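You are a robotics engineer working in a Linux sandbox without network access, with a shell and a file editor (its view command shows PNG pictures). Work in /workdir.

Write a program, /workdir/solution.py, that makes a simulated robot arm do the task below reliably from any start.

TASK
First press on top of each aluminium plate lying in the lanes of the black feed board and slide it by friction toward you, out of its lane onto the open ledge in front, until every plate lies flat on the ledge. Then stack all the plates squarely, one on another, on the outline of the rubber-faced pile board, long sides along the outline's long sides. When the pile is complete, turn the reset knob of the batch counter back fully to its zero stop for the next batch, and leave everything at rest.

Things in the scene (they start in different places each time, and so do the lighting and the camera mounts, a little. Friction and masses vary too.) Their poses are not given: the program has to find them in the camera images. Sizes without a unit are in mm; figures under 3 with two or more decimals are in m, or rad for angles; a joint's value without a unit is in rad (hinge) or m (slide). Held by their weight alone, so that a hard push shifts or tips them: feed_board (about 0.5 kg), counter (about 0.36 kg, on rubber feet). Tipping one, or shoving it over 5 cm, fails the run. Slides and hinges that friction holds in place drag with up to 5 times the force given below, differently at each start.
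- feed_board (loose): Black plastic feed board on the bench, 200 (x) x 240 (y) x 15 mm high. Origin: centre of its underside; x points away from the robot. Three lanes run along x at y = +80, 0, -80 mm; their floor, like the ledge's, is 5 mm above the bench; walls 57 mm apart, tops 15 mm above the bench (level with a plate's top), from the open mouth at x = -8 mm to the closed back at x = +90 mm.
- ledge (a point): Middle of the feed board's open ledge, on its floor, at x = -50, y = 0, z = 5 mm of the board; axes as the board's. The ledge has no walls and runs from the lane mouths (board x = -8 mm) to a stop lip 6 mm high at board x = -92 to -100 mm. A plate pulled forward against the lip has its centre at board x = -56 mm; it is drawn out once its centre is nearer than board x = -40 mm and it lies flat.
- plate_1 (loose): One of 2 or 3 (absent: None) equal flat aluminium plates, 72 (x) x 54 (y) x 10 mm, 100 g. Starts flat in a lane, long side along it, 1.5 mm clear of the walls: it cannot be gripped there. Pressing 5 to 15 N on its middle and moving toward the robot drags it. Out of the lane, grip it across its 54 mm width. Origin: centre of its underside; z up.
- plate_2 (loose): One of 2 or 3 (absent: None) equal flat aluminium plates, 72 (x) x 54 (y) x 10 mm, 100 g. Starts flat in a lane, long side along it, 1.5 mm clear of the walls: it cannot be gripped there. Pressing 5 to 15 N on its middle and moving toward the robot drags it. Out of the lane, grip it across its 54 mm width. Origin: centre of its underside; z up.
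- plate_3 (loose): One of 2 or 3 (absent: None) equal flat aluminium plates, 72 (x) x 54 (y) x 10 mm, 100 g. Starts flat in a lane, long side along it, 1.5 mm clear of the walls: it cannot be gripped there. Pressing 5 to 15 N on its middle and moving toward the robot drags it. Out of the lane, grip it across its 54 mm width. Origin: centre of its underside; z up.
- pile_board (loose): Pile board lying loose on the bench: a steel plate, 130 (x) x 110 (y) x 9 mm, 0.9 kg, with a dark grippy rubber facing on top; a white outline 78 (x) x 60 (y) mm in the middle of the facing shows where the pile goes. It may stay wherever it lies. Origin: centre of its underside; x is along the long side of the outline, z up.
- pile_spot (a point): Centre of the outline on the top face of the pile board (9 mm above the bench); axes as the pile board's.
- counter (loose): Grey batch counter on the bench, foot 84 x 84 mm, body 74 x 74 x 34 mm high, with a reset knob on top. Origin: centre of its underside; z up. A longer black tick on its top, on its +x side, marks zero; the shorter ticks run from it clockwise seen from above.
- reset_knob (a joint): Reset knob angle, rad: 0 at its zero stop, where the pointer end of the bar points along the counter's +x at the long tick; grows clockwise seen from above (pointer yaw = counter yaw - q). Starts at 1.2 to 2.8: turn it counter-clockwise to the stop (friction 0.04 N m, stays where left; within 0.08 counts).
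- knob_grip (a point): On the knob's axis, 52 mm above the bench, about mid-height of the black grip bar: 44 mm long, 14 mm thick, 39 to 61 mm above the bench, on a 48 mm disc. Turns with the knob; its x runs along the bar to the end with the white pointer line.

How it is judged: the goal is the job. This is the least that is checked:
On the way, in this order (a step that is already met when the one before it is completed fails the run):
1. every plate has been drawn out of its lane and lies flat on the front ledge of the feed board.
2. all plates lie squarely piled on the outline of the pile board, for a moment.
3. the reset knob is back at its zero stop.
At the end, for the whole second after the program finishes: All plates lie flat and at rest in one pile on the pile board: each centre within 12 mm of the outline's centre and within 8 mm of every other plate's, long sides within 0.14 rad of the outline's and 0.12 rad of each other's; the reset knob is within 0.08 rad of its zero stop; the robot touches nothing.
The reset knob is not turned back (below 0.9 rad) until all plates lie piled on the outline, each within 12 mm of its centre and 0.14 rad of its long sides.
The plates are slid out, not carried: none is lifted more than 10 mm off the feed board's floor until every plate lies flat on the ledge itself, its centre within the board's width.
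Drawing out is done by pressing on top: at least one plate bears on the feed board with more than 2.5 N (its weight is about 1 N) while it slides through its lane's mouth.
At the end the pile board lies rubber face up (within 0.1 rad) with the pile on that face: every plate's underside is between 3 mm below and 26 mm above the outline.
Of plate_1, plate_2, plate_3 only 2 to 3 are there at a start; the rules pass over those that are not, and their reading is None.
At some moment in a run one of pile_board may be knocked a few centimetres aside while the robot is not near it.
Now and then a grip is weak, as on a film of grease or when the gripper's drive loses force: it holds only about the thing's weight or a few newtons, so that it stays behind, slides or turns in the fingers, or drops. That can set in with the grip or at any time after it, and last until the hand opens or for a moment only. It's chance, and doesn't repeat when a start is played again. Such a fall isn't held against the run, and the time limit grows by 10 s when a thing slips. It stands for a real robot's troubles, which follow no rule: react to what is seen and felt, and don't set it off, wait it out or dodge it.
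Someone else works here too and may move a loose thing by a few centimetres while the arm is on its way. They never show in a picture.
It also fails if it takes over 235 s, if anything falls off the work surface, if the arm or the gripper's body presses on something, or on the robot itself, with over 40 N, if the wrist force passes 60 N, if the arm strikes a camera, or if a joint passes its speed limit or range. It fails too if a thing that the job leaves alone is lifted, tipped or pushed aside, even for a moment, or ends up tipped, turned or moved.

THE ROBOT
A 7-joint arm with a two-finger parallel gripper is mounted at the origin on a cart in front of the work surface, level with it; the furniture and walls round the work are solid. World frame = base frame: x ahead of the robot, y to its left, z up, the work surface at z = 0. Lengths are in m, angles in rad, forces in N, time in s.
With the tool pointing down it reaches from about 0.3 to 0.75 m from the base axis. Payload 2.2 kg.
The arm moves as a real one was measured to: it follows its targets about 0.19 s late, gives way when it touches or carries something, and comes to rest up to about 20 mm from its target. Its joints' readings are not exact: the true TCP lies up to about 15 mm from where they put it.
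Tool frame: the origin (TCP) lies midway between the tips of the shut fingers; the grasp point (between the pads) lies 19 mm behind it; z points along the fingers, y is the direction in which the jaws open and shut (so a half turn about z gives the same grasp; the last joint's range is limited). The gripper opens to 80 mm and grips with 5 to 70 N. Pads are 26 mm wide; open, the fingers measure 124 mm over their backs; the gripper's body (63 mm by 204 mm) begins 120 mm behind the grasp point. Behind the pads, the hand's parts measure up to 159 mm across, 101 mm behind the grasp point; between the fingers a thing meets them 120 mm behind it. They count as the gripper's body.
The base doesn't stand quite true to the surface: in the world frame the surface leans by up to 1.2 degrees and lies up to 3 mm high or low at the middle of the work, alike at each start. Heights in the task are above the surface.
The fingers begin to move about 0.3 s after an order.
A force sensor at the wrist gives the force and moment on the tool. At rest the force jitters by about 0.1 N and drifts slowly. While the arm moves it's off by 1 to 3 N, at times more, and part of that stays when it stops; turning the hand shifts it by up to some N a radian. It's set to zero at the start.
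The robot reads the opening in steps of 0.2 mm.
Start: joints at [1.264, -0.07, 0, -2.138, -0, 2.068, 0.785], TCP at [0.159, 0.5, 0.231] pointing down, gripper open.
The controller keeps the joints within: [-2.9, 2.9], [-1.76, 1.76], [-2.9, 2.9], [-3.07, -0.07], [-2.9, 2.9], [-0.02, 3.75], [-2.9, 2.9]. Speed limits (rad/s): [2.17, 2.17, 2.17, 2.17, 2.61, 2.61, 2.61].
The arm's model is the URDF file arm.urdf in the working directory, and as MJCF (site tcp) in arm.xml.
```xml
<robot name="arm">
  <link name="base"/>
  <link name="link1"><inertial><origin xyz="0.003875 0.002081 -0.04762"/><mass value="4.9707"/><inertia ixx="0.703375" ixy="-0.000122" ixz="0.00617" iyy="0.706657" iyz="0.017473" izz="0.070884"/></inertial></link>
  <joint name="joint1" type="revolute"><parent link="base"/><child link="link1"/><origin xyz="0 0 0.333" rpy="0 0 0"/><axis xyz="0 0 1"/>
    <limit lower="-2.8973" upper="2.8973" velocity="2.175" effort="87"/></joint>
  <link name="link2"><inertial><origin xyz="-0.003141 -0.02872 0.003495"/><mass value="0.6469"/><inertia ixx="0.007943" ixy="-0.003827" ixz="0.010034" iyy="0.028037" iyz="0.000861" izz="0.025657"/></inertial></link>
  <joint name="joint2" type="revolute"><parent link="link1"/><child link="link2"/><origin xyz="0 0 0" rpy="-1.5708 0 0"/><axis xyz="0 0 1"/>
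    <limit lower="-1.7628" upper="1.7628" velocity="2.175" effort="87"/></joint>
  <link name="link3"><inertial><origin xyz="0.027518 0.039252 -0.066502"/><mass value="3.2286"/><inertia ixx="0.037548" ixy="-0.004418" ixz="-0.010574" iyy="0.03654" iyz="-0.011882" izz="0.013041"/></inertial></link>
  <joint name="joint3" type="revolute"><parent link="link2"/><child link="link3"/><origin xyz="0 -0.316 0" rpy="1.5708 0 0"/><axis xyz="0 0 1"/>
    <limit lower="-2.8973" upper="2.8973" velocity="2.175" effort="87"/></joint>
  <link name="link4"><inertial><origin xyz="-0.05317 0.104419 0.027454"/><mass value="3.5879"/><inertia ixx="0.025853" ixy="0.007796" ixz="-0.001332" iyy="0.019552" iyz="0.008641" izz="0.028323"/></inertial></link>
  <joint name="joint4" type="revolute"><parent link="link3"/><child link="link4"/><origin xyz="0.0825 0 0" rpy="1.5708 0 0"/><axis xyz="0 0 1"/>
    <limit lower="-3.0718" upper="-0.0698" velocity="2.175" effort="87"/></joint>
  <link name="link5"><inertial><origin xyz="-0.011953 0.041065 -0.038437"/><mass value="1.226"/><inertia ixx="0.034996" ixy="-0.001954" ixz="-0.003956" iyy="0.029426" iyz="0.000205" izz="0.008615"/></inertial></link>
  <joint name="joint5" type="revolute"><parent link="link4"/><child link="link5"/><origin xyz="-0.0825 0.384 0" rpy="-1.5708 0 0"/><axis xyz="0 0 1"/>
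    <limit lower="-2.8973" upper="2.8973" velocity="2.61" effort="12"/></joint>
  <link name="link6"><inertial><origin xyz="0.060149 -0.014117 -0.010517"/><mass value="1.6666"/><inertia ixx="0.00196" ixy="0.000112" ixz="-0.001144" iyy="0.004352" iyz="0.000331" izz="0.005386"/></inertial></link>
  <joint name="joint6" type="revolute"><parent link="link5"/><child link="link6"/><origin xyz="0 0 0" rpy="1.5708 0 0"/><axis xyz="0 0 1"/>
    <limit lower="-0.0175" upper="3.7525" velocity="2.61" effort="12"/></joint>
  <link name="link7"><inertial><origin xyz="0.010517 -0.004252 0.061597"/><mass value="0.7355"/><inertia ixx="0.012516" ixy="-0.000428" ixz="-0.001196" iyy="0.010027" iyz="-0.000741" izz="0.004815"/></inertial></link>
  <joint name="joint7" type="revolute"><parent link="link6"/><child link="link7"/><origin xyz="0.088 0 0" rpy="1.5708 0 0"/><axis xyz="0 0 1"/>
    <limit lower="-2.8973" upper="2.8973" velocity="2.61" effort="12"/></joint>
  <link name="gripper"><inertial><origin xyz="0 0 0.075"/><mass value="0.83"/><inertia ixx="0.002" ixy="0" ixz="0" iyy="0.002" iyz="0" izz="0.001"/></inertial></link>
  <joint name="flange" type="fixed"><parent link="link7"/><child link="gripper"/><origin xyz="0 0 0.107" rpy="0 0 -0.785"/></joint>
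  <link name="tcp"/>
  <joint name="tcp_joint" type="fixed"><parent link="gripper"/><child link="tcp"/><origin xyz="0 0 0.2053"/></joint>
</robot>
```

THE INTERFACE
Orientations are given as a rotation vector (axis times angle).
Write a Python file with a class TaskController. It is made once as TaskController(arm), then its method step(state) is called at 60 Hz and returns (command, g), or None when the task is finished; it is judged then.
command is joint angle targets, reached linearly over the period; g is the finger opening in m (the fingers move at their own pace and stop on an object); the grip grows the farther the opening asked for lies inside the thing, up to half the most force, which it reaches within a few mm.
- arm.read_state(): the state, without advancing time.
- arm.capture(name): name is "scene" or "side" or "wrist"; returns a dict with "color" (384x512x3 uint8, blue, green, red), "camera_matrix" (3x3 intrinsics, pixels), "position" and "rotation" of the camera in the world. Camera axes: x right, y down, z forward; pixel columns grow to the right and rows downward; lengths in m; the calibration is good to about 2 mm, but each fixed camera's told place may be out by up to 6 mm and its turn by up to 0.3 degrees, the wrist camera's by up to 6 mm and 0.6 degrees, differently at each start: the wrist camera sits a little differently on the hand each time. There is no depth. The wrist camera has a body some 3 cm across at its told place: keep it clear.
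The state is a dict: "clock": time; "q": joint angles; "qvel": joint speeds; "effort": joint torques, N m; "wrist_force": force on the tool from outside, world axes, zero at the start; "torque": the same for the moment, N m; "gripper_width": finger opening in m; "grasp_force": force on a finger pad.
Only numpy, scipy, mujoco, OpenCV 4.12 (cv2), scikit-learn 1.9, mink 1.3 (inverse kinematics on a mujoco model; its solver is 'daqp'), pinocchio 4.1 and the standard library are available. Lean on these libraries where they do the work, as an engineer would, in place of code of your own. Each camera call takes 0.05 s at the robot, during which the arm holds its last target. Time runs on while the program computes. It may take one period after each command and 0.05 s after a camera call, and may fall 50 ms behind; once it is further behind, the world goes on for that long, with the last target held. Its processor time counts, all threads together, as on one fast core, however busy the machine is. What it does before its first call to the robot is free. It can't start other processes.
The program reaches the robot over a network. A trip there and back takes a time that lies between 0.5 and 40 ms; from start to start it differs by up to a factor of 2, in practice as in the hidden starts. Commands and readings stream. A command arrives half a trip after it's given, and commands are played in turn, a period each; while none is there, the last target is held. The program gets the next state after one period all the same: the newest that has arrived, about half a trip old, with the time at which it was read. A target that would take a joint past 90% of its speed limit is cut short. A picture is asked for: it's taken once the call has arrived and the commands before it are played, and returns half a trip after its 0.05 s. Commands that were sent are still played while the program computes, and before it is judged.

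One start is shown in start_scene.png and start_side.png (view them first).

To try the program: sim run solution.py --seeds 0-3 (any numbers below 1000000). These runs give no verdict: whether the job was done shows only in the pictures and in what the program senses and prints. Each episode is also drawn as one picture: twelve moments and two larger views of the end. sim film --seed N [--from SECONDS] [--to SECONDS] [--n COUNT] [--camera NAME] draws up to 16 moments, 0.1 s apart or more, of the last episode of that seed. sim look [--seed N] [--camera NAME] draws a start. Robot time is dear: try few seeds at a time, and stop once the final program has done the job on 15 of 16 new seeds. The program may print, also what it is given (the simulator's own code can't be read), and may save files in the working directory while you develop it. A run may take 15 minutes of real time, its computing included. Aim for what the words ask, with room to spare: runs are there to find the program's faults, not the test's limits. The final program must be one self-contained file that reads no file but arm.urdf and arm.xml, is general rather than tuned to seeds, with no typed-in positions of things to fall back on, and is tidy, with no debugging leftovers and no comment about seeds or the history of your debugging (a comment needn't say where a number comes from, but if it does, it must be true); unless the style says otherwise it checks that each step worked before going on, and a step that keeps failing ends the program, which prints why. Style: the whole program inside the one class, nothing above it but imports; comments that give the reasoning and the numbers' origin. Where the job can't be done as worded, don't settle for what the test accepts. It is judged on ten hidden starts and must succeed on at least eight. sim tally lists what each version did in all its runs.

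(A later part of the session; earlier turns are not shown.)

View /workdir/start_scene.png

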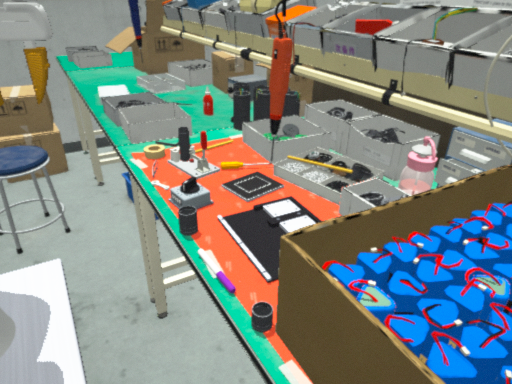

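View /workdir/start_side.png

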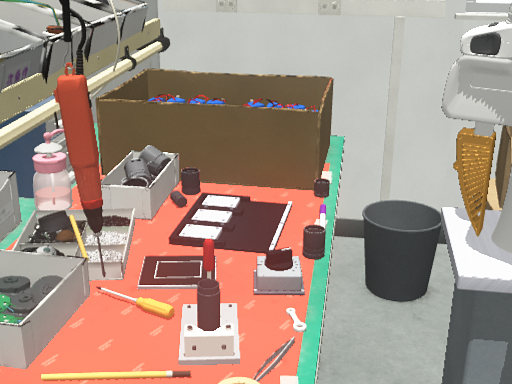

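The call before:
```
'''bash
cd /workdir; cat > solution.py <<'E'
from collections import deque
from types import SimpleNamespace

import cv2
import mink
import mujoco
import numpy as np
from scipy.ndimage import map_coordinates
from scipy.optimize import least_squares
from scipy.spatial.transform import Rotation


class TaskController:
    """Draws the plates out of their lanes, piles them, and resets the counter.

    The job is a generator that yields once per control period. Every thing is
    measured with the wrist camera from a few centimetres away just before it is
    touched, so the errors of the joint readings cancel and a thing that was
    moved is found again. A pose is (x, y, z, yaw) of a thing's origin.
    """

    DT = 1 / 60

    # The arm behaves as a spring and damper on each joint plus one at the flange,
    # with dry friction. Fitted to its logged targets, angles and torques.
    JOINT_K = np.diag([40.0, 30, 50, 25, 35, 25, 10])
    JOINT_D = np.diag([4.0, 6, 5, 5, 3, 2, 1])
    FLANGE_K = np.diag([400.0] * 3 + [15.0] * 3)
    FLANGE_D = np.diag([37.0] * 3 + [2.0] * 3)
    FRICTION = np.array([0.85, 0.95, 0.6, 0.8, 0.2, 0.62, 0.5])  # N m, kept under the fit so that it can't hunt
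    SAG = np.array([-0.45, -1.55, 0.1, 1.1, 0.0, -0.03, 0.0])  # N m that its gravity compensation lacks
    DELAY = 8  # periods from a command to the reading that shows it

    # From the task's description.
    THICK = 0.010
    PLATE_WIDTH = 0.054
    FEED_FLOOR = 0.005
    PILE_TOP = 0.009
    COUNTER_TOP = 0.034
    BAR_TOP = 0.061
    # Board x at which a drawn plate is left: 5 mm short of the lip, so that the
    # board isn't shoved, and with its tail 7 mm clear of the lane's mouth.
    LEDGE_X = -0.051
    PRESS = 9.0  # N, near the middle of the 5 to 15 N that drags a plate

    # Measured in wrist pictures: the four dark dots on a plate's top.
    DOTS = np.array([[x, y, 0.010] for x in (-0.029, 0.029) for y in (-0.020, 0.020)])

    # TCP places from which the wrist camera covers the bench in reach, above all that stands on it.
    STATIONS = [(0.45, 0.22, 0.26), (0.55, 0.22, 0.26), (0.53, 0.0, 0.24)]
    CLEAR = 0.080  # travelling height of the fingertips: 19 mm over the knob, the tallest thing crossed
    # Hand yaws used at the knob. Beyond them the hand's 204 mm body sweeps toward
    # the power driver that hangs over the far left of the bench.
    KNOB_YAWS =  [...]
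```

```text
shift [ 1.7 -2.7  7.3]
  1 1.50s  f 0.26 [486.5 -11.4  -0.5  10.6] f 0.39 [574.4  -4.8  27.3 -19.9] e 0.49 [ 630.5  248.9   -5.3 -171.2] e 0.23 [ 621.8  260.6    1.1 1397.5] c 0.73 [481.8 243.6  -0.   34.9]
  2 1.41s  f 0.59 [573.6 -14.5   4.5 -17.3] f 0.42 [573.6 -14.5   4.3 -17.4] e 0.87 [ 630.3  244.4   -4.6 -171.3] e 0.43 [ 630.3  244.4   -4.5 -171.4] c 0.70 [482.8 239.6  -0.   34.9]
  3 1.42s  f 0.80 [568.2 -19.2   4.  -12.1] f 0.30 [479.5 -18.9  -6.8   9.7] f 0.27 [567.9 -30.    5.5 -12.3] e 0.85 [ 624.7  243.1   -5.3 -161.3] e 0.26 [ 650.7  228.6   16.5 -164.6] c 0.53 [477.  235.3  -0.   43.6]
     P [ 609.5 -102.1   -1.9   -7.5   40.9] [617.8 -19.4  -4.6  -6.   41.3] 0.14s
  4 1.40s  f 0.54 [567.5 -18.6   4.   -8.3] f 0.30 [567.3 -18.9   4.8  -7. ]
     P [ 608.7 -102.2    2.7   -5.5   28.3] [616.8 -19.2   0.7  -3.3  55.9] 0.14s
  5 1.37s  c 0.71 [480.5 243.5  -0.   34.9] q=1.370
  6 1.43s  e 0.85 [ 628.5  286.5   -3.8 -168.5] e 0.29 [ 603.3  290.9   -4.5 -166.2] c 0.56 [481.  238.5  -0.  401.4] q=1.739
shift [-3.1 -2.6  0.4]
  1 1.41s  f 0.43 [582.7  11.    3.3 -44.2] e 0.77 [ 477.7  227.5   -7.6 -105.2] e 0.32 [ 451.8  230.3   -8.8 -102.9] e 0.32 [ 451.9  230.2   -7.6 -101.5]
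  2 1.37s  f 0.67 [583.3   8.    4.8 -49.1] f 0.43 [583.3   8.    4.8 -49. ] f 0.32 [580.1 -63.5   6.3 -44.9] e 0.64 [ 476.2  223.9  -12.4 -107.3] e 0.30 [ 450.1  226.7  -10.3 -108.2] e 0.29 [ 450.2  226.6  -10.4 -106.4] c 0.77 [655.  226.    0.  226.9]
  3 1.32s  f 0.75 [579.5   3.    4.1 -38.9] f 0.36 [487.3   0.8   7.1 -13.2] e 0.50 [472.1 224.3 -12.7 -95.5] e 0.24 [445.9 226.9 -13.3 -92.6] c 0.63 [650.7 223.9  -0.  235.6]
     P [623.5 -80.5  -2.3 -33.3  48.1] [626.6  84.5  -5.7 -53.3  75.3] [623.1   2.   -5.3 -49.8  46.2] 0.14s
  4 1.39s  f 0.31 [576.2   4.4   4.2 -51.5]
     P [621.9 -79.8   3.2 -29.8  41.9] [621.6   3.    0.  -44.9  52.5] [624.9  85.5  -0.9 -55.2  76. ] 0.14s
  5 1.33s  e 0.74 [ 476.   227.7   -5.6 -104.9] e 0.28 [ 450.3  230.4   -6.  -105.1]
  6 1.42s  e 0.50 [ 474.4  223.4   -7.7 -103.3] e 0.34 [ 474.4  223.4   -7.5 -104.7] c 0.72 [652.7 225.8   0.  226.9] q=1.556
shift [ 0.1 -1.3 -2. ]
  1 1.44s  f 0.38 [590.   -2.    1.6 -82.9] e 0.39 [647.6 234.6  -2.8 242.4] e 0.24 [  639.7   221.8     1.4 -1330.4] e 0.19 [ 556.5   58.7   -1.8 1489.4] c 0.61 [458.3 250.2  -0.    8.7]
  2 1.38s  f 0.72 [590.5  -5.7   4.6 -85.4] f 0.45 [590.5  -5.7   4.6 -85.5] e 0.84 [647.6 229.9  -2.1 241.5] e 0.42 [647.6 229.9  -2.1 241. ] c 0.68 [459.5 245.7  -0.    8.7]
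  3 1.44s  f 0.82 [584.4 -10.4   4.9 -79.3] f 0.50 [584.3 -10.4   4.9 -79.3] e 0.83 [641.6 228.7  -3.8 253.8] e 0.36 [666.2 237.   -7.7 252.3] c 0.27 [ 452.3  241.2    0.  1413.7]
     P [636.6 -14.4  -4.9 -83.5  39.1] [625.1 -96.   -1.8 -79.6  51.8] [640.7  68.6  -6.9 -92.1  74.9] 0.14s
  4 1.38s  f 0.35 [582.   -9.1   4.9 -89.4] e 0.30 [639.4 222.2  11.9 248.3] e 0.29 [  627.2   223.6    22.7 -1324.2]
     P [624.2 -95.9   2.9 -80.   35. ] [635.7 -13.8   0.6 -77.6  44.8] [639.6  68.9  -1.  -92.5  79.2] 0.14s
  5 1.39s  e 0.17 [  446.9   227.4     3.5 -1552.2] c 0.63 [457.1 250.5  -0.    8.7] q=1.992
  6 1.41s  f 0.31 [589.   -6.4   5.6 -82.9] e 0.88 [645.7 229.3  -1.6 242.3] c 0.46 [457.8 244.4  -0.  375.2] q=2.353 c 0.25 [457.9 244.3  -0.  375.2] q=2.354
shift [1.6 0.3 4.6]
  1 1.42s  f 0.48 [575.7  16.6   3.1 -48.9] e 0.42 [ 644.6  230.1   -4.  -151.3] e 0.22 [ 635.9  241.6   -1.7 1418.7] e 0.18 [ 533.1  -50.3  -18.  1519.8] c 0.77 [472.5 264.7  -0.   26.2]
  2 1.43s  f 0.70 [576.4  12.7   4.9 -51. ] f 0.34 [573.  -58.5   6.2 -48.4] e 0.87 [ 644.5  225.3   -2.7 -149.3] e 0.45 [ 644.5  225.3   -2.6 -150. ] c 0.63 [473.7 260.1  -0.   26.2]
  3 1.40s  f 0.76 [570.4   7.6   2.5 -42.9] e 0.83 [ 638.4  224.5   -6.7 -139.6] e 0.33 [ 663.6  221.8   -8.1 -139.9] c 0.42 [467.4 255.   -0.  733. ]
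     P [621.2   6.3  -4.8 -53.5  75.1] [611.7 -75.5  -3.2 -43.2  36.9] [620.   89.6  -7.9 -41.6  63.1] 0.14s
  4 1.43s  f 0.54 [570.2   8.8   2.9 -40.4] e 0.30 [ 640.2  204.9   29.4 -140.7]
     P [619.2  90.1  -1.1 -40.3  61.1] [611.2 -73.8   3.8 -33.8  65.4] [620.5   5.9   4.3 -68.1 272.6] 0.14s
  5 1.34s  e 0.20 [ 539.6   79.2    7.  1522.2] c 0.66 [471.7 265.5  -0.   26.2] q=2.661
  6 1.44s  e 0.89 [ 643.1  225.    -2.5 -147.5] e 0.34 [ 668.2  221.3   -2.9 -146. ] c 0.43 [ 472.7  259.3   -0.  1431.2] q=4.068
shift [ 4.6  2.8 -0. ]
  1 1.40s  e 0.50 [635.1 268.5  -3.4 194. ] e 0.25 [  626.8   256.1    -0.3 -1377.5] c 0.65 [457.5 262.7  -0.  -87.3]
  2 1.42s  f 0.66 [591.4 -20.2   4.3 -71.6] f 0.45 [591.4 -20.2   4.4 -71.8] e 0.88 [634.9 264.1  -2.  194. ] e 0.44 [634.9 264.1  -2.1 194.3] c 0.67 [459.1 258.4  -0.  -96. ]
  3 1.37s  f 0.88 [585.8 -24.9   4.6 -69. ] e 0.66 [629.2 261.2  -0.6 200.1] e 0.34 [  616.2   280.9   -25.  -1374. ] c 0.27 [ 452.5  254.4   -0.  1658.1]
     P [633.4 -27.8  -4.5 -69.7  45.9] [ 629.1 -110.8   -2.5  -57.1   38.2] [639.9  54.2  -5.3 -63.1  73.2] 0.14s
  4 1.39s  f 0.32 [584.4 -24.1   5.  -81. ]
     P [ 627.8 -110.8    3.1  -53.4   40.3] [631.7 -26.6   4.9 -53.4 153.1] [638.1  53.5   2.  -77.3 137.7] 0.14s
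  5 1.37s  c 0.62 [455.9 262.6  -0.  -96. ] q=2.158
  6 1.42s  f 0.36 [589.3 -21.6   3.9 -76. ] e 0.89 [632.8 263.2  -2.6 196.7] e 0.29 [607.8 258.4  -3.8 196.5] c 0.38 [ 457.2  256.6   -0.  1675.5] q=3.926
shift [ 6.  -3.4  0.4]
  1 1.38s  f 0.44 [ 556.4   -6.2    5.2 -103.4] e 0.45 [ 644.2  245.2   -5.9 -132.8] e 0.22 [ 635.   256.5   -1.5 1435.2] c 0.77 [480.9 245.6  -0.   69.8]
  2 1.40s  f 0.61 [ 556.8   -9.8    5.6 -103.8] f 0.37 [ 556.8   -9.9    5.5 -103.7] e 0.87 [ 644.   240.9   -4.2 -133.6] e 0.44 [ 644.   240.8   -4.1 -133.3] e 0.43 [ 644.   240.9   -4.2 -133.4] c 0.68 [482.1 241.7  -0.   69.8] c 0.33 [482.1 241.7  -0.   69.8]
  3 1.39s  f 0.78 [552.  -14.5   3.8 -98.9] f 0.30 [551.1 -23.8   3.1 -99.9] e 0.81 [ 639.4  240.8   -9.3 -120.5] e 0.31 [ 664.3  239.2  -11.4 -119.9] e 0.39 [ 639.4  240.8   -9.3 -120.3] c 0.40 [ 477.5  237.2   -0.  2146.8]
     P [603.3 -18.6  -4.8 -99.7  37.6] [ 592.  -100.8   -1.2  -96.5   32.3] [ 603.4   64.    -8.  -106.5   73.2] 0.14s
  4 1.40s  f 0.53 [550.9 -12.4   4.  -94.2] f 0.23 [544.9 -77.5   3.2 -95.3]
     P [602.1 -16.9   0.9 -98.4  35.6] [ 602.    65.7   -1.4 -104.3   76.2] [591.  -99.2   3.8 -93.6  26.2] 0.14s
  5 1.36s  f 0.28 [ 556.6    1.6   23.8 -106.4] c 0.74 [479.6 247.2  -0.   61.1] q=2.472
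  6 1.39s  e 0.88 [ 641.9  241.5   -3.  -131.4] e 0.31 [ 640.6  241.7   -4.7 -130.3] e 0.28 [ 666.8  238.2   -3.6 -133.2] c 0.51 [480.4 242.   -0.  427.6] q=2.841 c 0.26 [480.5 242.   -0.   69.8] q=2.483
shift [3.  0.6 3.4]
  1 1.37s  f 0.52 [563.1  19.    5.9  72.8] e 0.76 [ 474.4  250.2   -8.4 -165.5] e 0.31 [ 448.6  254.6   -9.  -167.6] c 0.40 [  637.    237.3     0.  -1928.6]
  2 1.40s  f 0.67 [563.8  15.9   6.9  72.5] f 0.42 [563.8  15.9   6.9  72.6] f 0.31 [569.  -53.4   7.5  74.6] e 0.65 [ 472.9  246.8  -12.  -167.9] e 0.42 [ 473.   246.8  -12.  -168.1] c 0.74 [ 636.6  233.7    0.  -183.3]
  3 1.34s  f 0.72 [560.   10.9   2.9  81. ] f 0.51 [560.   10.9   2.8  81.2] e 0.50 [ 468.9  247.7  -14.5 -157.7] c 0.58 [ 632.6  231.3   -0.  -174.5]
     P [610.2 -66.2  -1.8  77.6  48.4] [603.   15.6  -5.2  72.   61. ] 0.13s
  4 1.37s  f 0.61 [559.   12.2   3.3  84.5] f 0.26 [558.1  22.9   3.2  84.3]
     P [608.9 -65.    3.5  77.   26.1] [601.6  17.2   0.2  74.7  38.4] 0.13s
  5 1.32s  f 0.29 [562.6  22.5  13.9  71.9] e 0.78 [ 482.   264.4   -5.6 -163.7] e 0.35 [ 456.6  268.6   -6.6 -161.2]
  6 1.43s  f 0.29 [562.3  16.2   9.   78.3] e 0.38 [ 479.4  260.1  -10.6 -168. ] e 0.29 [ 485.8  267.9  -26.6 1401. ] e 0.19 [ 482.6  270.8    5.2 1403.8] c 0.67 [634.7 234.    0.  157.1] q=2.181
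shift [ 1.  -3.7  4.3]
  1 1.43s  f 0.36 [589.1  -8.6  26.6  74.7] e 0.65 [465.4 255.   -8.8 157.4]
  2 1.45s  f 0.59 [588.8 -17.9   6.2  76.1] e 0.51 [464.4 250.6 -10.5 161.4] e 0.33 [464.2 250.7 -10.7 160.8] c 0.66 [659.4 263.7   0.  261.8]
  3 1.43s  f 0.83 [583.8 -22.8   5.9  80.3] f 0.48 [583.7 -22.7   6.   79.8] e 0.45 [462.9 235.4   7.  165.2] e 0.21 [  472.4   242.8    16.  -1416.1] c 0.46 [653.9 261.8  -0.  270.5]
     P [627.7  63.8  -5.5  87.2  72.6] [ 633.2 -101.5   -0.    86.6   37.1] [627.  -18.9  -3.9  72.5  37.3] 0.14s
  4 1.34s  f 0.30 [580.3 -21.3   6.5  68.5]
     P [625.2  64.6  -0.   85.9  85.8] [624.7 -17.9   2.3  76.5  56.5] [ 631.  -100.6    5.2   89.7   35.2] 0.14s
  5 1.40s  e 0.68 [443.8 244.1  -6.2 157.7]
  6 1.42s  f 0.28 [586.  -17.8   7.2  76.9] e 0.55 [440.8 239.1 -12.7 151.5] c 0.65 [656.5 263.5   0.  261.8] q=2.329
shift [-0.6 -0.4  6.7]
  1 1.42s  f 0.50 [560.2  19.1   0.7 -68.4] e 0.33 [657.  264.2  -4.9 237.2] e 0.24 [  648.9   251.1    -0.4 -1333.9] e 0.17 [ 524.4   76.8  -17.9 1501.7] c 0.73 [461.8 233.8  -0.  261.8]
  2 1.39s  f 0.61 [561.1  15.9   2.3 -72. ] f 0.39 [561.1  16.    2.4 -71.7] e 0.87 [656.8 260.3  -3.5 233.9] e 0.44 [656.8 260.3  -3.4 234.7] c 0.63 [462.8 230.2  -0.  270.5]
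  3 1.37s  f 0.75 [556.6  11.3   3.3 -64.8] e 0.59 [651.8 260.9  -7.9 239.9] e 0.33 [  640.    275.3   -22.7 -1330.9] c 0.25 [458.6 226.8  -0.  942.5]
     P [608.    8.7  -5.4 -66.2  57. ] [594.3 -72.2  -1.1 -64.6  71.6] [607.9  91.8  -6.  -75.   67.5] 0.14s
  4 1.37s  f 0.60 [555.6  11.5   2.9 -61.6] f 0.25 [556.3  21.8   2.5 -62.1]
     P [593.  -73.    1.9 -65.7  34.6] [606.4  91.8  -1.  -73.2  61.3] [606.5   8.7   0.4 -65.6  53.4] 0.14s
  5 1.32s  f 0.28 [560.6  25.   25.  -70.8] e 0.17 [ 523.8   77.5   -9.9 1502.4] c 0.69 [460.2 233.7  -0.  270.5] q=2.228
  6 1.40s  e 0.84 [659.9 278.2  -2.1 130.7] c 0.50 [ 461.2  228.7   -0.  1335.2] q=3.309
shift [ 1.2 -4.6  5.4]
  1 1.36s  f 0.40 [587.1  13.1   4.7 -46.3] e 0.40 [644.9 255.9  -2.1 255.4] e 0.24 [  637.6   243.4    -0.3 -1316.2] c 0.74 [ 471.6  234.5   -0.  -279.3]
  2 1.41s  f 0.71 [587.8  10.1   6.3 -48.8] f 0.32 [584.4 -62.    7.3 -47.1] f 0.28 [586.8 -12.6   6.7 -46.7] e 0.85 [645.  252.   -2.  253.7] e 0.42 [645.  252.   -1.9 253.8] c 0.66 [472.9 230.7  -0.   78.5] c 0.33 [472.9 230.7  -0.   78.5]
  3 1.39s  f 0.77 [583.3   4.9   3.8 -42.6] e 0.60 [639.6 249.6  -1.7 263.1] e 0.27 [  627.1   267.1   -25.1 -1312.6] e 0.27 [  653.4   273.7   -24.5 -1308.7] c 0.37 [ 469.6  225.8   -0.  1448.6]
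     P [635.5   3.6  -4.1 -39.9  49.9] [629.7  85.3  -0.8 -46.6  88.5] [623.  -78.4  -0.8 -45.4  43.6] 0.14s
  4 1.41s  f 0.30 [581.4   6.5   4.7 -56.4]
     P [628.1  87.8  -0.1 -56.7  75.6] [633.2   4.9   2.  -39.9  78.9] [620.8 -76.8   4.9 -41.6  48.9] 0.14s
  5 1.31s  e 0.25 [625.2 229.7  -0.8 255.8] c 0.69 [ 469.3  235.5   -0.  -279.3] q=2.147
  6 1.43s  e 0.87 [624.9 224.8  -2.  254. ] e 0.29 [600.1 218.4  -2.6 256.5] e 0.46 [624.9 224.9  -1.5 255. ] c 0.47 [470.6 230.4  -0.  445.1] q=2.861 c 0.33 [470.6 230.3  -0.  445.1] q=2.861
```

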